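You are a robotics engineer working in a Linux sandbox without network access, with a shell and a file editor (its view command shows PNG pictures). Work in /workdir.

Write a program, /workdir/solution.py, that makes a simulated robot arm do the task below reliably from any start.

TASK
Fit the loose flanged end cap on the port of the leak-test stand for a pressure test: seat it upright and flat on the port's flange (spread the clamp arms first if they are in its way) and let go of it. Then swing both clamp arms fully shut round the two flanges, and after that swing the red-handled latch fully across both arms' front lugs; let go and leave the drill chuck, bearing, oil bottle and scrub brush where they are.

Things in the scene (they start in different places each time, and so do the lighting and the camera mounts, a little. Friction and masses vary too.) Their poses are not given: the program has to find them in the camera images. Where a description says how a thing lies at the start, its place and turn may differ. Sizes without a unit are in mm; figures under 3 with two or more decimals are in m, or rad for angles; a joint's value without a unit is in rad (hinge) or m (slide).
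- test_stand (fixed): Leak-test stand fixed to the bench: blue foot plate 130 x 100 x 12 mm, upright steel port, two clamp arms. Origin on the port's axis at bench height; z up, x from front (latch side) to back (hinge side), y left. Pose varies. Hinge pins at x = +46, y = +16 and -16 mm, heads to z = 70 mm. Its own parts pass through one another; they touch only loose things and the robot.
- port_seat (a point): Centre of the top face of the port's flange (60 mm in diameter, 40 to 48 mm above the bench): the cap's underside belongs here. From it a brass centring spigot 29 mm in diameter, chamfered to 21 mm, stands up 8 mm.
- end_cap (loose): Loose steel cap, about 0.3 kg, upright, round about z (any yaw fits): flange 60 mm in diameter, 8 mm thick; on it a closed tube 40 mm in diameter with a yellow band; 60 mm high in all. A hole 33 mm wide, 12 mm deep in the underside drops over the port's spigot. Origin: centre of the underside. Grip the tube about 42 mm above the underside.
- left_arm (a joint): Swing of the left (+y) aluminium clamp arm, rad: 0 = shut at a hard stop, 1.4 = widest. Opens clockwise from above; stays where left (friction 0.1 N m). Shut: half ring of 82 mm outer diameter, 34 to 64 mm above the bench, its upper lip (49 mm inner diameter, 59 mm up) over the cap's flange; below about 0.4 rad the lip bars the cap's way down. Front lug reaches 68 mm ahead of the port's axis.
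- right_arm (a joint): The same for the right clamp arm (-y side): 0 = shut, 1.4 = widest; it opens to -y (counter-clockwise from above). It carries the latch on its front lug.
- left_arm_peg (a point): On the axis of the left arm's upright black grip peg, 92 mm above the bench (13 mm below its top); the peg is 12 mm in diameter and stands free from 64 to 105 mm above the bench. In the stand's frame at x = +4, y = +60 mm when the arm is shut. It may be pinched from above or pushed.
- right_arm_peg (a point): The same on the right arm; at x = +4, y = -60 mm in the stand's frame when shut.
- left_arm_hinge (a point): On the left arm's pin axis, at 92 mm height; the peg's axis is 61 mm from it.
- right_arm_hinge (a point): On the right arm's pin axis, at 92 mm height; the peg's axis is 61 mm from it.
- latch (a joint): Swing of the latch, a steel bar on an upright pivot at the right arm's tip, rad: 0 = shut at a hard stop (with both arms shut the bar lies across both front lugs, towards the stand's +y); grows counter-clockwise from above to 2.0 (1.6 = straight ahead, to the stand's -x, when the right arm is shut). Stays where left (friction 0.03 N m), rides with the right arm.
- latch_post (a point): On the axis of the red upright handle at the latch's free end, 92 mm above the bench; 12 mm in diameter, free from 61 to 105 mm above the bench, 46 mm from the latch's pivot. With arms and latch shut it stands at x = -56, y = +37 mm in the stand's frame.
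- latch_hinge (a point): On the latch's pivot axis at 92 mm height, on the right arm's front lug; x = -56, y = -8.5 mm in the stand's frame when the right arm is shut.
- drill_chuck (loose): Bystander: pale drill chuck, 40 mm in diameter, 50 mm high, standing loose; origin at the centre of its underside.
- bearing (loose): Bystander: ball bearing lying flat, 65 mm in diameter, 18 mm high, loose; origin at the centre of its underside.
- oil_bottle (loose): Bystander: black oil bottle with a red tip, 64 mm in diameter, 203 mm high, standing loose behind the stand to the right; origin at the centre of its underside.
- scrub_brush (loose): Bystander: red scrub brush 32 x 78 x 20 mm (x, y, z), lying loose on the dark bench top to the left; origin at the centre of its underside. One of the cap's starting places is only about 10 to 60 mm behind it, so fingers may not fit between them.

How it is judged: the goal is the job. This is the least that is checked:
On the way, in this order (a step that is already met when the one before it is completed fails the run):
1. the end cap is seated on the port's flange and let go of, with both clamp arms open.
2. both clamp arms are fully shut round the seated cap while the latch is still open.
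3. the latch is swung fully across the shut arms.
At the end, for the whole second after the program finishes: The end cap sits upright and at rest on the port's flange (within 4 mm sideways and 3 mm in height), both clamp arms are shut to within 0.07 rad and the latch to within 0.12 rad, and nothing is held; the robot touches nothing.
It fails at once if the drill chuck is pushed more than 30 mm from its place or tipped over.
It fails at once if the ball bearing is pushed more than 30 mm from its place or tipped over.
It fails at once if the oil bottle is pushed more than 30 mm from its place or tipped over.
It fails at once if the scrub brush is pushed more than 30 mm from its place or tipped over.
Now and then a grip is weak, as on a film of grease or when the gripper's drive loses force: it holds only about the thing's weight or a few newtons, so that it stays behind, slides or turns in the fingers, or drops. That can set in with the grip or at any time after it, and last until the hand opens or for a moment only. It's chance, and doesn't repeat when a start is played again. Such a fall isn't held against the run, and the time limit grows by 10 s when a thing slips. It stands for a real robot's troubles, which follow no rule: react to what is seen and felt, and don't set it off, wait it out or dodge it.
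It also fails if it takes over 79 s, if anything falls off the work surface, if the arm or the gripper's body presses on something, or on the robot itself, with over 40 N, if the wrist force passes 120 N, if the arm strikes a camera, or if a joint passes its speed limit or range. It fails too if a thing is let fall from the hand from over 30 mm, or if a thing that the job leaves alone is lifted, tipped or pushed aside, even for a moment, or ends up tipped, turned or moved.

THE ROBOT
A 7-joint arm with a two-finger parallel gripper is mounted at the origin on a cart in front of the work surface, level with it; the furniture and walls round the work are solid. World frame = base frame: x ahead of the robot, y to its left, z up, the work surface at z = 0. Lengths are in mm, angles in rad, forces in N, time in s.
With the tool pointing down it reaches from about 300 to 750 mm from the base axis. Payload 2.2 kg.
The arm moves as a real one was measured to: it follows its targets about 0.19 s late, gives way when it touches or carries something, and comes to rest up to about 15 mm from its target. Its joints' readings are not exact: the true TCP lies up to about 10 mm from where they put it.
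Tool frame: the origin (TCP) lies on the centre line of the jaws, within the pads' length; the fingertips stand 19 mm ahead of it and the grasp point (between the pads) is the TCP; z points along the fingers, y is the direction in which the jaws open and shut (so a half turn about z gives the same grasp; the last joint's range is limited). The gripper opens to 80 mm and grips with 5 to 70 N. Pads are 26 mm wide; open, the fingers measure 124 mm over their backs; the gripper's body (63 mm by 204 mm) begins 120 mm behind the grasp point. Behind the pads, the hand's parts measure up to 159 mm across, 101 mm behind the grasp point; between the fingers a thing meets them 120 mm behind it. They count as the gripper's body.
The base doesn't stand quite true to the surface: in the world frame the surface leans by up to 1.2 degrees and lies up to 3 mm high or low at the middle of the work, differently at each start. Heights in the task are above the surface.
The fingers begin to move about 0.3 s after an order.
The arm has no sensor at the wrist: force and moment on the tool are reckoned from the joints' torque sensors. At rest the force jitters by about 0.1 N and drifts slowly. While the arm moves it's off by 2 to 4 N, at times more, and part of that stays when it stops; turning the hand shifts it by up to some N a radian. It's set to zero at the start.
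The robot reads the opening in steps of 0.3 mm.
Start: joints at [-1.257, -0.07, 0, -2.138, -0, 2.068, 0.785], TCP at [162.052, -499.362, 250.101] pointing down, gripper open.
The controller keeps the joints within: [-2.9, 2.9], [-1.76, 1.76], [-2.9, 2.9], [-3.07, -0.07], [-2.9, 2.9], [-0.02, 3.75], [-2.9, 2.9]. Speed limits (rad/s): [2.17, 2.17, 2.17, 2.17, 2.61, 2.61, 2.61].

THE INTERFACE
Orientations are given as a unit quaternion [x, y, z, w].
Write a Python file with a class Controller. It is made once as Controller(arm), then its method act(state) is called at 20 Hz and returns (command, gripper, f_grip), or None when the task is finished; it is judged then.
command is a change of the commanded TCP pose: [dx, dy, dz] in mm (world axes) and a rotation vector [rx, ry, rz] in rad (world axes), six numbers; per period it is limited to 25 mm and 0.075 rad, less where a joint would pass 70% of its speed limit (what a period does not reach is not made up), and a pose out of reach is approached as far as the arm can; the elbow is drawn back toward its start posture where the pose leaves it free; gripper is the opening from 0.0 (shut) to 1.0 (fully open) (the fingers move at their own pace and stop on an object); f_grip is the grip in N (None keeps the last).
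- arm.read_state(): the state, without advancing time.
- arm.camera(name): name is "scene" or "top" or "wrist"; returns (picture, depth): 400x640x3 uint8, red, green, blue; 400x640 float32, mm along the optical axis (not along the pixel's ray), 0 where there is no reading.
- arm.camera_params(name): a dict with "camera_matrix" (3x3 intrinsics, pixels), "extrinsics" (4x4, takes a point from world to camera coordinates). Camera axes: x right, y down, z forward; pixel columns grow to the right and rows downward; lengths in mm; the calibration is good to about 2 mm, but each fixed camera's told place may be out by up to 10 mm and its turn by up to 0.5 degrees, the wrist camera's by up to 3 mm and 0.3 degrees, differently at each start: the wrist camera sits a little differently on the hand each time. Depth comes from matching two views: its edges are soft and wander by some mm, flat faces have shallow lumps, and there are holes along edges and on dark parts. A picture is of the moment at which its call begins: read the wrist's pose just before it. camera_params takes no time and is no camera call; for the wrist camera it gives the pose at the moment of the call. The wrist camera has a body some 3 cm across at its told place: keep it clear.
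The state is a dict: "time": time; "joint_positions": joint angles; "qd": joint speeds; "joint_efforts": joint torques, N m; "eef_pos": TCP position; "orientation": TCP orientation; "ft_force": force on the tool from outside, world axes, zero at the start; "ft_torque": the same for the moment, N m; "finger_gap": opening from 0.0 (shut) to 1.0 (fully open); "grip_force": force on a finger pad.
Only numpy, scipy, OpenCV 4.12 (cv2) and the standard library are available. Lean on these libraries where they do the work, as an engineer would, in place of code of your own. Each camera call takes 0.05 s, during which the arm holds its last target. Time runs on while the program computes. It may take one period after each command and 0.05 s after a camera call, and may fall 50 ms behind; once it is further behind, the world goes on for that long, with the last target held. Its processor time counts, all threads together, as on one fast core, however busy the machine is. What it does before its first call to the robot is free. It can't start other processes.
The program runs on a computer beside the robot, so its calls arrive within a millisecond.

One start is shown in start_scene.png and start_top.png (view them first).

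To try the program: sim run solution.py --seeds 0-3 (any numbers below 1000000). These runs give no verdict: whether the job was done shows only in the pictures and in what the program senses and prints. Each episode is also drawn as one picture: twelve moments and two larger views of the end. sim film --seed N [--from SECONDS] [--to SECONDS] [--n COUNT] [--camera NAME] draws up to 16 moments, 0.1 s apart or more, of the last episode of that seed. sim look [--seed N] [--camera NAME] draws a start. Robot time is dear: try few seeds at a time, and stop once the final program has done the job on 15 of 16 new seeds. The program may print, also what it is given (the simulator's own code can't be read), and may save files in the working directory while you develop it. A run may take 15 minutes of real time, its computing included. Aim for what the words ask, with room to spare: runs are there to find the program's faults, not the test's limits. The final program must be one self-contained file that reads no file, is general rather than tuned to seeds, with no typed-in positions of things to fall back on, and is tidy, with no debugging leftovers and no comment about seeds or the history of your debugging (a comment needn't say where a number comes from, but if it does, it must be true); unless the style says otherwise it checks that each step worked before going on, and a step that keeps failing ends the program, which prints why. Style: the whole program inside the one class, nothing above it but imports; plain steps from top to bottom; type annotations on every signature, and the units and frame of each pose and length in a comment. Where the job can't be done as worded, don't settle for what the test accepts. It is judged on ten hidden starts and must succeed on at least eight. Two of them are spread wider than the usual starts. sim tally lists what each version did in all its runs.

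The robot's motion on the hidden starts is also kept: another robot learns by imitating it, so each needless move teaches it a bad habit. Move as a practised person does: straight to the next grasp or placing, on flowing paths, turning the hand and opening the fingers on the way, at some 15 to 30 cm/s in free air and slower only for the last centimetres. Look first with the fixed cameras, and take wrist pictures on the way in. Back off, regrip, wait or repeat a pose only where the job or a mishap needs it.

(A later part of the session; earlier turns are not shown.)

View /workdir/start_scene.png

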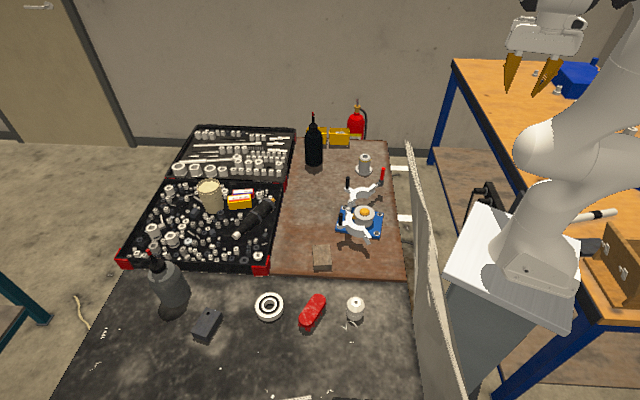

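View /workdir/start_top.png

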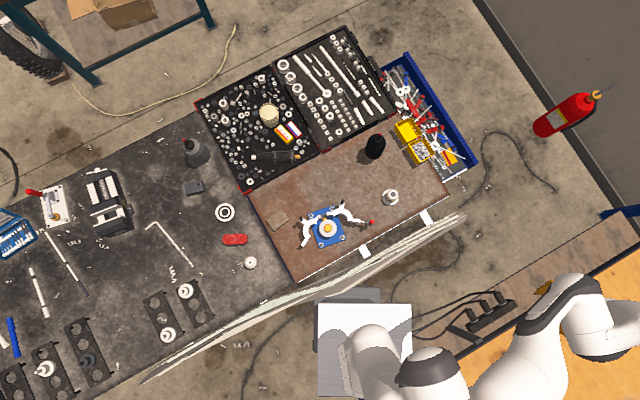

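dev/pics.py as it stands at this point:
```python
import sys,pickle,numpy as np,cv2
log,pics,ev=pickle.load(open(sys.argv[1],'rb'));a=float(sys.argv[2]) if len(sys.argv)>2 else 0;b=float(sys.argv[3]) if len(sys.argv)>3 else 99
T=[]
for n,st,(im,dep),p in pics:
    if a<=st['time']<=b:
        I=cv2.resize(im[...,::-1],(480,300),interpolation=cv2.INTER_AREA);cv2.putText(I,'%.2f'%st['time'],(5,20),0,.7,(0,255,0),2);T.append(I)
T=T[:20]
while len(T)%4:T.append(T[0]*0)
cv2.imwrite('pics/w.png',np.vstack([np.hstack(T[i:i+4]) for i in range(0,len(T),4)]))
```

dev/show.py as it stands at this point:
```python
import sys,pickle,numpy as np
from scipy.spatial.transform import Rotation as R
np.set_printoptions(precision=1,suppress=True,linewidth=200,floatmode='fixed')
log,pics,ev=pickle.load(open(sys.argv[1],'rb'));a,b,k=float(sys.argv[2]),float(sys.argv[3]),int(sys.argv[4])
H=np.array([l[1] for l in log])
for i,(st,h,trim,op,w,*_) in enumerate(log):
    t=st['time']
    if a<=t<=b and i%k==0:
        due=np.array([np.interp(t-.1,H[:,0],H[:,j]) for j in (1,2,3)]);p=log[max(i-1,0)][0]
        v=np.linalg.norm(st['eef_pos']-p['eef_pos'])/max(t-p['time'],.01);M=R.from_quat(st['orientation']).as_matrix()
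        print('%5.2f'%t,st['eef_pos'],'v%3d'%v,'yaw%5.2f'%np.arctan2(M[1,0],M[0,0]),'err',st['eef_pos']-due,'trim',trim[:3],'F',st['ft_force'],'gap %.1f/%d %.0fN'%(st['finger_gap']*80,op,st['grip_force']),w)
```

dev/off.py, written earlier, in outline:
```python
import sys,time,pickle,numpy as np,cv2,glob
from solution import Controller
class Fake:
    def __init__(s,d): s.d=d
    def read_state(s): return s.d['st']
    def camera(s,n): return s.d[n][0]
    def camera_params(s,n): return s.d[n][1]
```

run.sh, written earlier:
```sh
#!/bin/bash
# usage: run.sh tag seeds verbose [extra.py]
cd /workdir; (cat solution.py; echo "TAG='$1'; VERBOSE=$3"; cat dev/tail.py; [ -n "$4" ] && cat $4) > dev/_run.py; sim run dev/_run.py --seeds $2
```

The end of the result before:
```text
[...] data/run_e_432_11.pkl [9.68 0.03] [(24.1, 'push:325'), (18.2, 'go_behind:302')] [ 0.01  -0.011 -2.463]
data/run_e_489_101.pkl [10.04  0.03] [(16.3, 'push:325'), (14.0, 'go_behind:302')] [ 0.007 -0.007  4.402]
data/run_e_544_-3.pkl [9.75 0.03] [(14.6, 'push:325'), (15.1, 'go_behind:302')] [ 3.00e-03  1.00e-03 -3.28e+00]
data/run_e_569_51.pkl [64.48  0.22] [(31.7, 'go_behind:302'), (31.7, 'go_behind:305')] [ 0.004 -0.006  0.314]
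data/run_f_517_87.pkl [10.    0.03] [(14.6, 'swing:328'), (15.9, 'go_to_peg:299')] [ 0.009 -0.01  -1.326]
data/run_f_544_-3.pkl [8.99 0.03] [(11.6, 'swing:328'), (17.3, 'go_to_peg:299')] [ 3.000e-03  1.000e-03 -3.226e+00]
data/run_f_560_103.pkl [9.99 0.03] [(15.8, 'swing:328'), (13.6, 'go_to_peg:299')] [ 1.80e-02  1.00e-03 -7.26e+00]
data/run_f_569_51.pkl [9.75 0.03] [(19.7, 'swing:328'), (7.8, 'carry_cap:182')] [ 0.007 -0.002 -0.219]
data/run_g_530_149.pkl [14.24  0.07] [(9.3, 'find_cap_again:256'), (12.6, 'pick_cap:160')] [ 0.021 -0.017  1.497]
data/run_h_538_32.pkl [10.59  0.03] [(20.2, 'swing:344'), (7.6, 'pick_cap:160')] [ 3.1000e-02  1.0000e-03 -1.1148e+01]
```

```bash
cd /workdir && export OPENBLAS_NUM_THREADS=1; rm -f old/*; mv data/*_g_* data/*_h_* old/; sed 's/COND/d<125/; s/DUR/0.3/' dev/f_tpl.py > dev/f_late.py
dev/run.sh g 26 1 dev/f_stand.py | grep -v "stand True\|stand False\|held \["; dev/run.sh h 28,29 1 dev/f_late.py | grep -v "stand True\|stand False\|held \["; sim tally | tail -3
```

```text
seed 26: ran (14.62 s, 0.27 s of it while the program computed)
  peaks (forces smoothed over 0.04 s; joint_speed as a share of its limit): {'wrist_N': 41.18, 'joint_speed': 0.29}
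  printed:
    start (444+115j) 0.15 {'left': 0.97, 'right': 0.94, 'latch': 1.55} [ 600.2 -100.4   -6.9] [-2.2 -0.6  0. ]
     2.57 cap guess [ 600.2 -100.4   -6.9] -> (array([ 618.2, -117.2,    4.6]), array([-0.4,  1.6]), 1747) tcp [ 552.6 -144.2  156.6]
     2.87 cap guess [ 618.2 -117.2    4.6] -> (array([ 616.8, -116.2,    4.7]), array([-0.1,  1.4]), 1676) tcp [ 602.6 -106.7  143.1]
     3.27 cap guess [ 616.8 -116.2    4.7] -> (array([ 617.3, -115.1,    4.6]), array([-0.2,  1.1]), 1777) tcp [ 615.5 -117.3   93.3]
     4.72 cap guess [ 616.5 -113.3   28.6] -> (array([ 616.5, -113.7,   28.4]), array([-0.4, -0.2]), 1602) tcp [ 616.6 -113.5   69.2]
    FAULT at 5.27 [572. -46. 145.] 183
     5.37 cap guess [555.5 -30.  114.4] -> (array([555.4, -29.9, 114.6]), array([0.2, 0.7]), 1607) tcp [555.7 -29.3 155.2]
     5.67 cap guess [518.5  30.6 123.5] -> (array([519. ,  30.4, 112.9]), array([-0.8,  0.9]), 1674) tcp [518.4  31.1 164.1]
    The cap has slipped.
     6.27 cap guess [463.6 104.7  51. ] -> None tcp [462.1 103.9 140.2]
     6.27 search 1.5 namespace(base=array([407.4,  -7.8,  33.7]), axis=array([ 0.7,  0.6, -0.2]), area=np.float64(1970.9165047539504))
     8.07 cap guess [407.4  -7.8  33.7] -> (array([413.8, -14.2,  33. ]), array([42.2, 37.2]), 1764) tcp [471.1  48.7 156.4]
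     8.37 cap guess [413.8 -14.2  33. ] -> (array([412.9, -13. ,  32.6]), array([42.1, 37.2]), 1467) tcp [476.4  41.9 116.8]
     8.77 cap guess [412.9 -13.   32.6] -> None tcp [467.2  32.7  68.8]
    The cap is askew in the fingers.
    10.32 cap guess [414.6 -14.9  35.3] -> None tcp [444.4  10.5  33.2]
    Giving up: the hand cannot follow its path
    data/run_g_444_115.pkl end {'left': 0.937, 'right': 1.022, 'latch': 1.432}
seed 26 drawn, picture: /workdir/pics/film_85_26.png
1 run
seed 28: ran (40.52 s, 0.87 s of it while the program computed)
  peaks (forces smoothed over 0.04 s; joint_speed as a share of its limit): {'wrist_N': 29.16, 'joint_speed': 0.64}
  printed:
    start (563+120j) -0.31 {'left': 0.35, 'right': 0.88, 'latch': 1.68} [548.  -56.3   6.6] [ 1.5 -1.   0. ]
     5.66 cap guess [557.  -72.5   6.6] -> (array([556.4, -78.7,   6.9]), array([-1.3,  0.3]), 1776) tcp [572.6 -10.2 155.2]
     5.96 cap guess [556.4 -78.7   6.9] -> (array([556.7, -79. ,   6.2]), array([-1.5,  0.9]), 1750) tcp [557.2 -69.6 150.9]
     6.36 cap guess [556.7 -79.    6.2] -> (array([556.4, -78.1,   5.9]), array([-1.4,  0.6]), 1783) tcp [555.5 -78.5  98.1]
     7.86 cap guess [555.8 -79.6  35.5] -> (array([555.8, -78.8,  35.3]), array([-1.2,  0.5]), 1550) tcp [556.4 -78.4  77.6]
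     8.26 cap guess [559.2 -44.7 107.8] -> (array([559.1, -44.6, 107.8]), array([-1.1,  1.2]), 1568) tcp [559.8 -44.1 150. ]
    FAULT at 8.41 [561. -19. 168.] 118
     8.56 cap guess [563.3  12.7 126.9] -> (array([563. ,  12.6, 127. ]), array([-0.5,  1.1]), 1538) tcp [564.2  13.1 169.1]
     8.81 cap guess [573.2  71.4 116.8] -> (array([574. ,  72.3, 105.2]), array([-1.2, -0.1]), 1692) tcp [574.1  71.5 158.9]
    The cap has slipped.
     9.36 cap guess [573.3 101.5  54.5] -> None tcp [572.5  99.9 139.2]
     9.36 search 1.5 None
     9.46 search 4.0 namespace(base=array([441.9, 144.6,  31.4]), axis=array([-0.7, -0.6, -0.3]), area=np.float64(2688.1116108473016))
    10.72 cap guess [573.3 101.5  57.8] -> None tcp [399.  121.7 195.9]
    10.72 search 1.5 namespace(base=array([409.3, 170.9,  33.3]), axis=array([-0.4, -0.9, -0.2]), area=np.float64(1819.4197398014687))
    11.68 cap guess [409.3 170.9  33.3] -> (array([407.1, 170.6,  33.2]), array([-24.3, -50.7]), 1754) tcp [377.2 116.1 148.7]
    11.98 cap guess [407.1 170.6  33.2] -> (array([406.1, 169.4,  32.3]), array([-24.7, -50.6]), 1742) tcp [378.4 112.3 123.3]
    12.38 cap guess [406.1 169.4  32.3] -> (array([404.8, 166.7,  30.5]), array([-26.3, -50. ]), 1378) tcp [380.2 119.9  81.5]
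    The cap is askew in the fingers.
    15.73 cap guess [570.1 100.9  57.1] -> None tcp [383.5 127.5 134.9]
    15.73 search 1.5 namespace(base=array([400.5, 156.3,  32.3]), axis=array([-0.5, -0.8,  0.2]), area=np.float64(1757.0768690046725))
    16.12 cap guess [400.5 156.3  32.3] -> (array([400.6, 156. ,  32.3]), array([-30.5, -46.4]), 1898) tcp [384.7 124.5 140.9]
    16.42 cap guess [400.6 156.   32.3] -> (array([400. , 156. ,  32.3]), array([-30.4, -46.5]), 1926) tcp [381.7 126.2 132.9]
    16.82 cap guess [400.  156.   32.3] -> (array([398.9, 157.2,  32.2]), array([-30.1, -46.6]), 1890) tcp [369.5 120.7  93.4]
    The cap is askew in the fingers.
    18.42 cap guess [395.3 150.1  64.5] -> (array([401.8, 155.3,  63.6]), array([-31.5, -45.2]), 1825) tcp [376.5 118.6  78. ]
    23.32 cap guess [575.7  99.1  53.5] -> None tcp [552.3 -64.1 146.9]
    23.32 search 1.5 namespace(base=array([557.4, -89.5,   6.5]), axis=array([-0.,  0.,  1.]), area=np.float64(1933.1528911006226))
    24.82 cap guess [557.4 -89.5   6.5] -> (array([555.3, -89.1,   6.2]), array([-1.5,  0.7]), 1818) tcp [555.8 -77.9 127.5]
    25.12 cap guess [555.3 -89.1   6.2] -> (array([555.3, -88.7,   6.1]), array([-1.5,  0.6]), 1773) tcp [554.9 -82.4 120.7]
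    25.52 cap guess [555.3 -88.7   6.1] -> (array([555.5, -87.7,   5.9]), array([-1.4,  0.8]), 1789) tcp [553.  -87.2 104.7]
    27.07 cap guess [554.2 -88.6  35.3] -> (array([553.9, -87.8,  35.1]), array([-1.1,  0.8]), 1521) tcp [554.6 -87.6  77.1]
    27.47 cap guess [559.2 -45.7 103.4] -> (array([559.4, -45.4, 103.4]), array([-1.3,  0.3]), 1543) tcp [559.9 -45.8 145.3]
    27.77 cap guess [563.4  13.5 126.7] -> (array([563. ,  13.3, 126.8]), array([-0.9,  0.5]), 1553) tcp [564.1  13.1 168.7]
    28.02 cap guess [572.4  69.  116.5] -> (array([572.5,  69. , 116.4]), array([-1.4,  0.9]), 1589) tcp [573.1  69.  158.4]
    29.52 cap guess [573.  101.7  54.6] -> (array([572.9, 102.4,  54.7]), array([-1.8,  0.8]), 1834) tcp [573.4 101.1  97.8]
    39.07 cap guess [571.8 102.   56. ] -> (array([571.4, 100.1,  56.2]), array([-1.4,  0.3]), 1196) tcp [508.  153.2 141.8]
    Done: cap seated, arms and latch shut.
    data/run_h_563_120.pkl end {'left': -0.001, 'right': -0.0, 'latch': 0.015}
seed 29: ran (25.7 s, 0.95 s of it while the program computed)
  peaks (forces smoothed over 0.04 s; joint_speed as a share of its limit): {'wrist_N': 5.68, 'joint_speed': 0.39}
  printed:
    start (504+19j) -0.18 {'left': 0.38, 'right': 0.83, 'latch': 1.35} [ 594.9 -122.    -0.9] [-1.8  0.5  0. ]
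     5.26 cap guess [ 604.7 -128.    -0.9] -> (array([ 601.1, -137.9,   13.3]), array([-0.2,  1.9]), 1704) tcp [593.6 -79.4 152.2]
     5.56 cap guess [ 601.1 -137.9   13.3] -> (array([ 601.7, -137.6,   12.4]), array([-0.5,  2. ]), 1770) tcp [ 604.5 -130.4  144.8]
     5.96 cap guess [ 601.7 -137.6   12.4] -> (array([ 601.9, -136.5,   12.5]), array([-0.2,  1.9]), 1833) tcp [ 601.  -136.7  102.9]
     7.46 cap guess [ 600.5 -136.6   41.2] -> (array([ 600.2, -135.3,   41.1]), array([0.2, 1. ]), 1603) tcp [ 602.2 -135.4   82.9]
     7.91 cap guess [ 581.5 -109.1  123. ] -> (array([ 581.6, -109.4,  123.1]), array([0.5, 1.7]), 1575) tcp [ 583.8 -108.9  164.8]
    FAULT at 8.01 [575. -96. 174.] 119
     8.21 cap guess [555.4 -60.7 128.9] -> (array([555.5, -60.7, 128.8]), array([-0.2,  1.8]), 1605) tcp [557.2 -60.1 170.6]
     8.46 cap guess [531.  -14.2 118. ] -> (array([535.5, -12.3,  76.5]), array([-15.3,  -0.4]), 1409) tcp [532.6 -13.5 159.7]
    The cap has slipped.
     8.96 cap guess [514.9  10.7  56.5] -> None tcp [516.6  10.7 141.2]
     8.96 search 1.5 None
     9.06 search 4.0 namespace(base=array([337.6, -30.8,   8.1]), axis=array([0.7, 0.4, 0.5]), area=np.float64(2026.1993782641412))
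    10.29 cap guess [514.9  10.7  57.6] -> None tcp [362.2 -24.9 201.9]
    10.29 search 1.5 namespace(base=array([334.1, -30.8,  11.8]), axis=array([0.8, 0.4, 0.5]), area=np.float64(2371.325435149928))
    11.54 cap guess [334.1 -30.8  11.8] -> None tcp [385.6  -1.7 150.8]
    11.84 cap guess [334.1 -30.8  11.8] -> None tcp [402.2   7.4 130.4]
    12.24 cap guess [334.1 -30.8  11.8] -> None tcp [399.1   3.9  75.7]
    The cap is not where it was expected.
    13.79 cap guess [513.1   8.2  57.7] -> None tcp [373.2  -8.  141.7]
    13.79 search 1.5 namespace(base=array([334.3, -29.7,  11.4]), axis=array([0.8, 0.4, 0.5]), area=np.float64(2367.392690816201))
    14.88 cap guess [334.3 -29.7  11.4] -> None tcp [390.6   1.  135.5]
    15.18 cap guess [334.3 -29.7  11.4] -> None tcp [395.7   4.9 128.2]
    15.58 cap guess [334.3 -29.7  11.4] -> None tcp [397.    6.8  79.1]
    The cap is not where it was expected.
    17.13 cap guess [513.4   8.6  57.7] -> None tcp [373.1  -6.3 141.9]
    17.13 search 1.5 namespace(base=array([334.8, -30.3,  11.5]), axis=array([0.8, 0.4, 0.5]), area=np.float64(2348.7022238224163))
    18.37 cap guess [334.8 -30.3  11.5] -> None tcp [392.4   3.3 133.8]
    18.67 cap guess [334.8 -30.3  11.5] -> None tcp [398.7   6.4 126.5]
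    19.07 cap guess [334.8 -30.3  11.5] -> None tcp [396.2   4.5  72.2]
    The cap is not where it was expected.
    20.62 cap guess [512.9   8.1  57.8] -> None tcp [372.5  -7.1 141.9]
    20.62 search 1.5 namespace(base=array([334.4, -29.6,  11.4]), axis=array([0.8, 0.4, 0.5]), area=np.float64(2358.478020111804))
    21.88 cap guess [334.4 -29.6  11.4] -> None tcp [393.6   3.4 134.6]
    22.18 cap guess [334.4 -29.6  11.4] -> None tcp [399.5   6.7 127.3]
    22.57 cap guess [334.4 -29.6  11.4] -> None tcp [395.3   3.9  72. ]
    The cap is not where it was expected.
    24.12 cap guess [512.6   8.   57.7] -> None tcp [372.4  -6.9 141.8]
    24.12 search 1.5 namespace(base=array([334.3, -29.5,  11.5]), axis=array([0.8, 0.4, 0.5]), area=np.float64(2382.4443601573585))
    Giving up: the cap could not be seated
    data/run_h_504_19.pkl end {'left': 0.829, 'right': 0.782, 'latch': 1.278}
seed 28 drawn, picture: /workdir/pics/film_87_28.png
seed 29 drawn, picture: /workdir/pics/film_87_29.png
2 run
version 18, dev/_run.py: 1 runs, on seeds 26; peak wrist force 41 N, highest fall 38 mm, largest shift of a thing to be left alone 0 mm
version 19, dev/_run.py: 2 runs, on seeds 28-29; peak wrist force 29 N, highest fall 34 mm, largest shift of a thing to be left alone 20 mm
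The program as it stands hasn't run.
```

```bash
cd /workdir && export OPENBLAS_NUM_THREADS=1; python3 dev/pics.py data/run_h_563_120.pkl 9.3 19; cp pics/w.png pics/w1.png; python3 dev/pics.py data/run_g_444_115.pkl 6 19;  python3 dev/show.py data/run_h_563_120.pkl 12.3 15.5 3; python3 dev/show.py data/run_g_444_115.pkl 8.6 12 3
```

View /workdir/pics/w1.png

View /workdir/pics/w.png

```text
12.38 [380.2 119.9  81.5] v144 yaw 1.10 err [0.3 4.8 4.3] trim [ 2.6 -5.6 -2.2] F [-1.8  0.4  0.5] gap 64.1/64 0N pick_cap:168
12.58 [381.8 124.1  58.2] v 94 yaw 1.12 err [-1.4  1.6  1.9] trim [ 3.0 -6.3 -2.7] F [-1.9  1.1  0.9] gap 64.1/64 0N close_fingers:349
12.73 [386.1 122.7  46.6] v 81 yaw 1.11 err [ 2.1 -3.0  1.8] trim [ 2.7 -5.9 -3.1] F [-0.7  0.7  5.3] gap 64.1/64 2N close_fingers:349
12.88 [391.6 128.6  44.7] v 72 yaw 1.11 err [6.9 0.2 9.3] trim [ 1.6 -5.6 -4.4] F [-4.9 -2.6 14.0] gap 64.1/64 7N close_fingers:349
13.03 [393.4 130.9  43.8] v 11 yaw 1.10 err [ 8.0  1.0 12.5] trim [ 0.4 -5.8 -6.2] F [-7.2 -4.9 24.8] gap 64.1/64 12N close_fingers:349
13.18 [393.5 130.9  44.0] v  8 yaw 1.10 err [ 8.1  0.8 13.1] trim [-1.4 -5.9 -9.2] F [-9.1 -4.4 23.9] gap 64.1/64 11N close_fingers:349
13.33 [393.4 131.1  44.1] v  1 yaw 1.11 err [ 7.9  1.0 13.2] trim [ -3.2  -6.1 -12.1] F [-6.4 -4.0 22.8] gap 64.1/64 11N close_fingers:349
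13.48 [393.2 131.2  44.1] v  0 yaw 1.11 err [ 7.7  1.1 13.2] trim [ -3.2  -6.1 -12.1] F [-5.3 -4.5 23.3] gap 64.1/64 11N close_fingers:349
13.63 [393.2 131.2  44.2] v  0 yaw 1.11 err [ 7.7  1.1 13.3] trim [ -3.2  -6.1 -12.1] F [-5.0 -4.5 22.9] gap 64.1/0 10N close_fingers:351
13.78 [393.2 131.1  44.2] v  0 yaw 1.11 err [ 7.7  1.1 13.3] trim [ -3.2  -6.1 -12.1] F [-4.7 -4.2 22.7] gap 64.1/0 10N close_fingers:351
13.93 [393.2 131.1  44.2] v  0 yaw 1.11 err [ 7.7  1.1 13.4] trim [ -3.2  -6.1 -12.1] F [-4.9 -4.1 22.3] gap 64.1/0 10N close_fingers:351
14.08 [390.8 133.9  43.8] v 36 yaw 1.11 err [ 5.3  3.8 12.9] trim [ -3.2  -6.1 -12.1] F [-9.1 -2.9 28.8] gap 53.3/0 14N close_fingers:351
14.23 [391.1 138.8  45.8] v 33 yaw 1.12 err [ 5.6  8.8 14.9] trim [ -4.0  -7.3 -14.3] F [-3.0  4.7 15.4] gap 38.5/0 8N carry_cap:184
14.38 [391.2 139.4  45.6] v  6 yaw 1.12 err [ 5.8  9.3 14.5] trim [ -5.3  -9.5 -17.6] F [-1.9  6.1 14.5] gap 33.6/0 48N carry_cap:184
14.53 [390.9 135.5  46.3] v 45 yaw 1.12 err [5.4 5.4 9.7] trim [ -6.6 -11.1 -20.3] F [-1.2  3.8  4.9] gap 33.3/0 45N carry_cap:184
14.68 [384.0 125.6  50.4] v 98 yaw 1.11 err [-1.5 -4.5 -4.2] trim [ -6.9 -10.9 -20.5] F [-1.8  0.5 -2.1] gap 33.3/0 43N fit_cap:126
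14.83 [380.3 123.8  65.1] v120 yaw 1.10 err [ -5.1  -6.3 -10.4] trim [ -5.9  -9.3 -18.4] F [-2.1  1.6 -2.9] gap 29.9/64 42N find_cap_again:257
14.98 [376.9 124.8  74.4] v 43 yaw 1.11 err [ -8.6  -5.3 -11.1] trim [ -4.3  -8.2 -16.0] F [-1.3  0.9 -1.9] gap 29.6/64 43N find_cap_again:257
15.13 [375.8 120.7  77.1] v 42 yaw 1.11 err [ -9.7  -9.4 -14.1] trim [ -2.1  -6.3 -13.0] F [-1.5 -0.3 -2.9] gap 32.0/64 10N find_cap_again:257
15.28 [381.8 125.8  93.9] v149 yaw 1.10 err [-3.7 -4.3 -8.0] trim [ -0.7  -4.9 -10.6] F [-0.4  0.9  1.3] gap 45.3/64 0N find_cap_again:257
15.43 [385.9 125.9 111.8] v101 yaw 1.11 err [ 0.5 -4.2 -2.1] trim [-0.6 -4.1 -9.8] F [-1.6  1.0  0.3] gap 60.1/64 0N find_cap_again:257
 8.62 [477.2  38.5  86.6] v127 yaw 0.72 err [ 1.3 -2.4  1.0] trim [-1.2  1.0  1.4] F [-0.8  0.1 -0.9] gap 64.1/64 0N pick_cap:161
 8.77 [467.2  32.7  68.8] v143 yaw 0.72 err [-0.9 -2.5 -0.4] trim [-1.0  1.7  1.5] F [-2.5 -0.4  0.6] gap 64.1/64 1N pick_cap:168
 8.97 [457.0  24.0  52.0] v 82 yaw 0.72 err [ 0.1 -1.9  0.3] trim [-0.9  2.2  1.5] F [-1.9 -1.1  3.7] gap 64.1/64 2N close_fingers:349
 9.12 [452.5  19.4  43.8] v 75 yaw 0.72 err [ 1.4 -1.3  1.5] trim [-1.2  2.5  1.2] F [-2.1 -0.1  1.5] gap 64.1/64 1N close_fingers:349
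 9.27 [445.4  15.3  33.9] v 79 yaw 0.72 err [-0.9 -1.1 -0.8] trim [-1.2  2.8  1.2] F [-3.5 -0.9 -0.0] gap 64.1/0 0N close_fingers:351
 9.42 [443.3  15.1  29.2] v 13 yaw 0.73 err [-0.8  0.6 -2.0] trim [-1.0  2.8  1.6] F [-0.1 -0.2  0.7] gap 64.1/0 0N close_fingers:351
 9.57 [443.4  14.9  29.4] v 10 yaw 0.73 err [-0.4  0.6 -1.4] trim [-0.8  2.6  2.0] F [-0.6 -1.7  0.2] gap 57.9/0 1N close_fingers:351
 9.72 [443.4  12.0  29.9] v 13 yaw 0.72 err [-0.4 -2.3 -1.0] trim [-0.8  2.9  2.3] F [-2.2 -0.9 -2.0] gap 43.7/0 31N close_fingers:351
 9.87 [443.7  11.4  30.9] v  4 yaw 0.73 err [-0.1 -2.9 -0.0] trim [-0.7  3.5  2.3] F [ 1.9 -1.6 -2.9] gap 40.0/0 47N carry_cap:184
10.02 [443.8  11.2  31.3] v  2 yaw 0.74 err [ 0.0 -3.1 -2.2] trim [-0.7  4.2  2.5] F [  4.1  -3.1 -10.7] gap 40.0/0 47N carry_cap:184
10.17 [444.2  10.8  32.3] v 10 yaw 0.75 err [  0.3  -3.5 -15.1] trim [-0.7  4.2  2.5] F [  1.7  -6.8 -26.7] gap 40.0/0 46N fit_cap:126
10.32 [444.4  10.5  33.2] v  2 yaw 0.75 err [  0.5  -3.8 -36.1] trim [-0.7  4.2  2.5] F [  3.5  -6.7 -38.3] gap 39.7/0 46N set_cap_down:236
10.52 [444.5  10.3  33.5] v  2 yaw 0.76 err [  0.7  -4.0 -51.6] trim [-0.7  4.2  2.5] F [  2.9  -5.0 -40.0] gap 40.0/0 46N set_cap_down:236
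10.67 [444.8  10.3  33.7] v  2 yaw 0.76 err [  1.0  -4.0 -52.2] trim [-0.7  4.2  2.5] F [  1.4  -5.3 -40.5] gap 40.0/0 46N set_cap_down:236
10.82 [444.9  10.2  33.7] v  0 yaw 0.75 err [  1.0  -4.1 -52.1] trim [-0.7  4.2  2.5] F [  0.5  -4.9 -41.3] gap 40.0/0 47N set_cap_down:236
10.97 [444.9  10.2  33.8] v  0 yaw 0.75 err [  1.1  -4.1 -52.1] trim [-0.7  4.2  2.5] F [ -0.3  -5.2 -41.4] gap 40.0/0 47N set_cap_down:236
11.12 [444.9  10.2  33.8] v  0 yaw 0.75 err [  1.1  -4.1 -52.1] trim [-0.7  4.2  2.5] F [  0.2  -4.8 -40.9] gap 40.0/0 47N set_cap_down:236
11.27 [444.9  10.2  33.8] v  0 yaw 0.75 err [  1.1  -4.1 -52.1] trim [-0.7  4.2  2.5] F [  0.5  -4.6 -41.3] gap 40.0/0 47N set_cap_down:236
11.42 [444.9  10.2  33.8] v  0 yaw 0.75 err [  1.1  -4.1 -52.1] trim [-0.7  4.2  2.5] F [  0.7  -5.7 -41.7] gap 40.0/0 47N set_cap_down:236
11.57 [444.9  10.2  33.8] v  0 yaw 0.75 err [  1.1  -4.1 -52.1] trim [-0.7  4.2  2.5] F [  0.9  -5.9 -41.8] gap 40.0/0 47N set_cap_down:236
11.72 [444.9  10.2  33.9] v  0 yaw 0.75 err [  1.1  -4.1 -52.0] trim [-0.7  4.2  2.5] F [ -0.2  -5.9 -41.7] gap 40.0/0 47N set_cap_down:236
11.87 [444.9  10.2  33.9] v  0 yaw 0.75 err [  1.1  -4.1 -52.0] trim [-0.7  4.2  2.5] F [  0.3  -6.2 -42.2] gap 40.0/0 47N set_cap_down:236
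```

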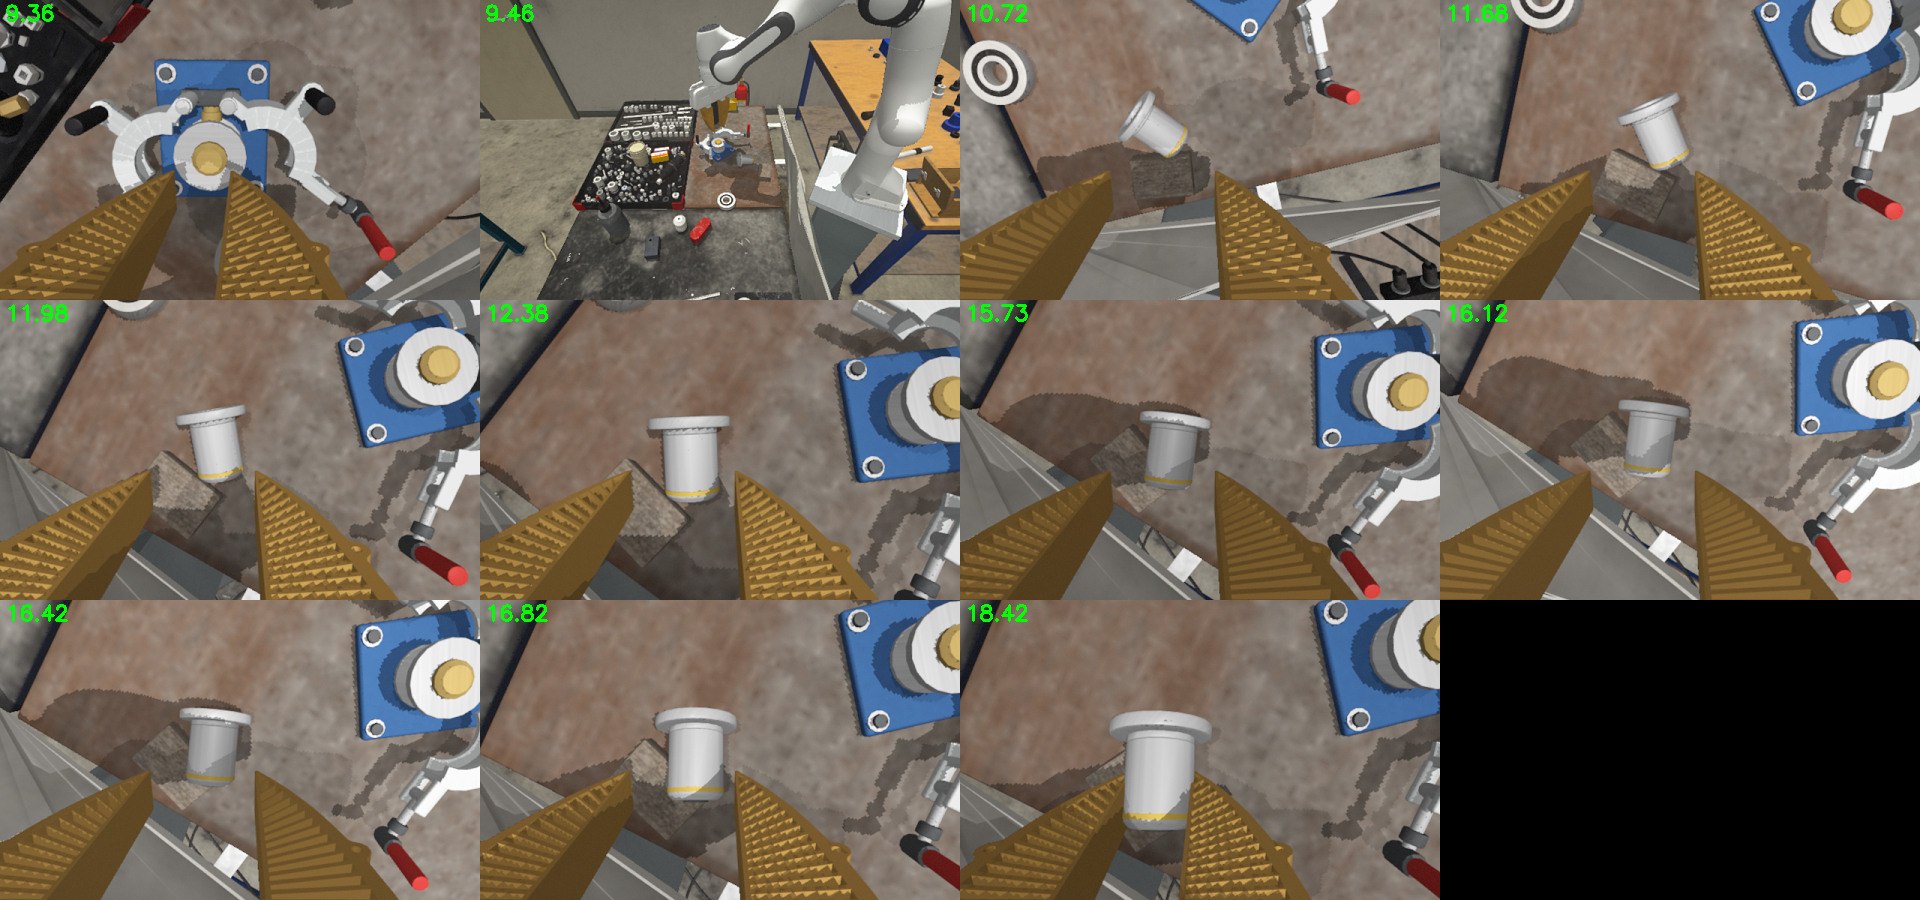

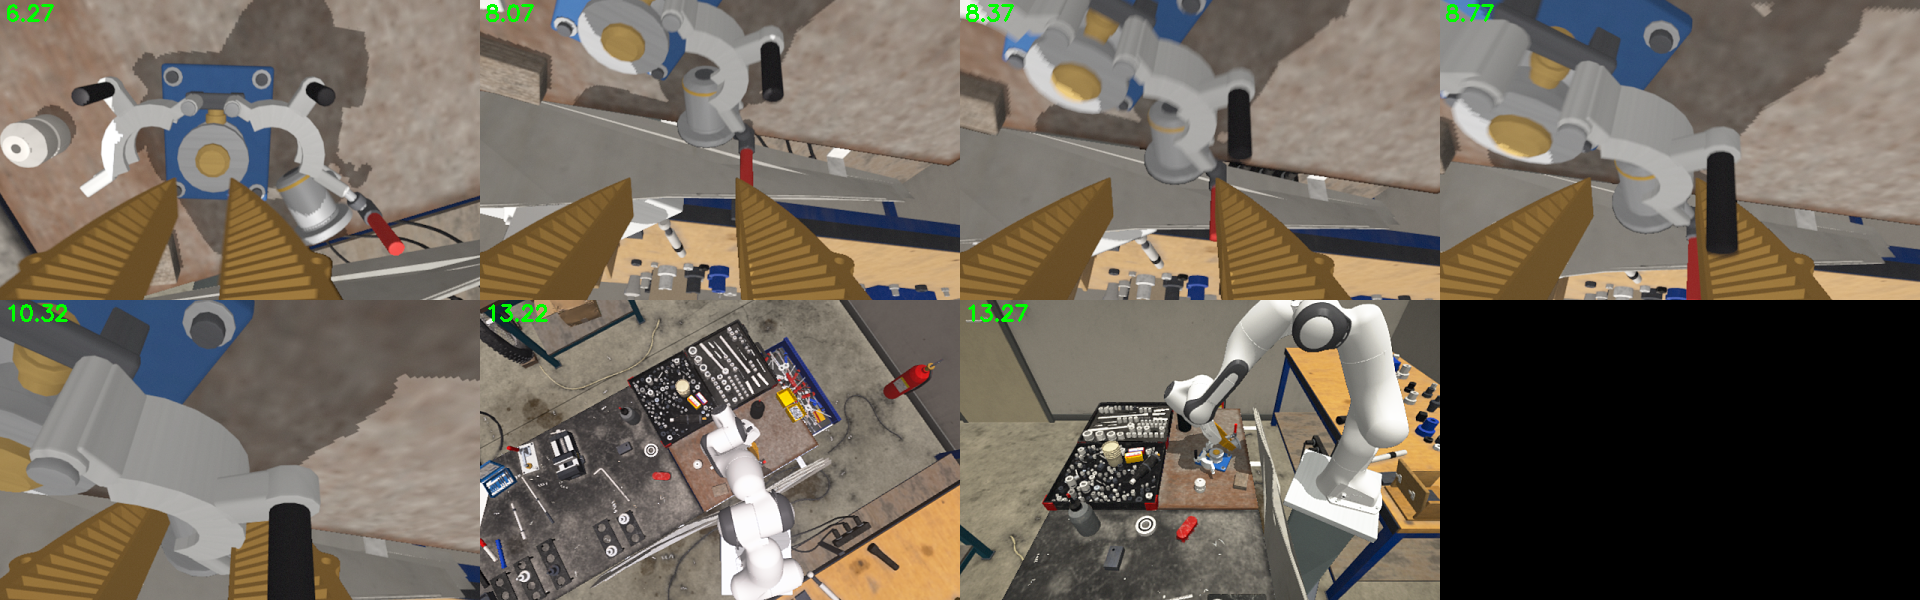

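```bash
cd /workdir && export OPENBLAS_NUM_THREADS=1; python3 - <<'EOF'
import sys,re; sys.path.insert(0,'dev')
from off import *
for fn in sorted(glob.glob('data/run_[gh]_*')+glob.glob('old/run_*')):
    log,pics,ev=pickle.load(open(fn,'rb'))
    f=Fake({'st':pics[0][1],'wrist':(pics[0][2],pics[0][3]),'top':(pics[1][2],pics[1][3])});c=Controller(f);c.survey()
    c.clutter,_=pickle.load(open(fn.replace('run_','map_'),'rb'));print(fn)
    times=[float(e.split()[0]) for e in ev if 'search 1.5 name' in e];last=None
    for n,st,im,p in pics[2:]:
        if n!='wrist': continue
        f.d={'st':st,'wrist':(im,p)};v=c.view('wrist');c.look_at_stand(v)
        if any(abs(st['time']-t)<.01 for t in times):
            r=c.search_for_cap(v)
            if r is None: print('none');continue
            c.cap,c.cap_axis=r.base,r.axis;g=c.choose_grasp();last=r
            print(' %.1f'%st['time'],r.base,r.axis,g[3:],'room clutter %.0f stand %.0f'%(c.clearance(g,64,c.clutter),c.clearance(g,64,c.stand_points())))
        elif last is not None and '504_19' in fn:
            print('   look',[c.measure_cap(v,last.base,last.axis,reach=k,flange_area=0) is not None for k in (25,15,10,6)])
EOF
```

```text
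data/run_g_444_115.pkl
 6.3 [407.14  -7.86  33.86] [ 0.74  0.65 -0.2 ] [ 0.72 -0.46  0.52] room clutter 5 stand -10
data/run_h_504_19.pkl
 10.3 [334.5  -31.03  11.5 ] [0.76 0.44 0.47] [ 0.52 -0.35  0.61] room clutter 28 stand 13
   look [False, True, True, True]
   look [False, False, True, True]
   look [False, False, True, True]
 13.8 [334.37 -29.59  11.35] [0.76 0.44 0.47] [ 0.52 -0.35  0.61] room clutter 28 stand 11
   look [False, True, True, True]
   look [False, False, True, True]
   look [False, False, True, True]
 17.1 [334.54 -29.6   11.36] [0.76 0.44 0.48] [ 0.52 -0.35  0.61] room clutter 28 stand 11
   look [False, False, True, True]
   look [False, False, True, True]
   look [False, False, True, True]
 20.6 [334.84 -29.93  11.15] [0.76 0.44 0.48] [ 0.52 -0.35  0.61] room clutter 27 stand 10
   look [False, False, True, True]
   look [False, False, True, True]
   look [False, False, True, True]
 24.1 [334.38 -29.49  11.33] [0.76 0.44 0.48] [ 0.52 -0.35  0.61] room clutter 27 stand 10
data/run_h_563_120.pkl
 10.7 [409.27 170.9   33.32] [-0.43 -0.88 -0.19] [ 1.12  0.36 -0.17] room clutter -9 stand 32
 15.7 [399.79 156.06  32.29] [-0.52 -0.82  0.25] [ 1.    0.17 -0.11] room clutter -7 stand 45
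 23.3 [557.35 -89.48   6.55] [-0.02  0.    1.  ] [-0.26  0.    0.  ] room clutter 45 stand 28
old/run_g_530_149.pkl
 5.7 [ 658.7  -101.01   14.11] [-0.02  0.03  1.  ] [-0.6  0.   0. ] room clutter 14 stand 100
 9.6 [477.14  10.54  41.21] [ 0.39 -0.9  -0.18] [1.98 0.64 0.28] room clutter 45 stand 51
 19.0 [ 676.37 -105.6    14.27] [-0.01  0.02  1.  ] [-0.82  0.    0.  ] room clutter 16 stand 100
old/run_h_538_32.pkl
 6.1 [501.41 212.97   5.58] [-0.03 -0.01  1.  ] [-0.69  0.    0.  ] room clutter 18 stand 60
```

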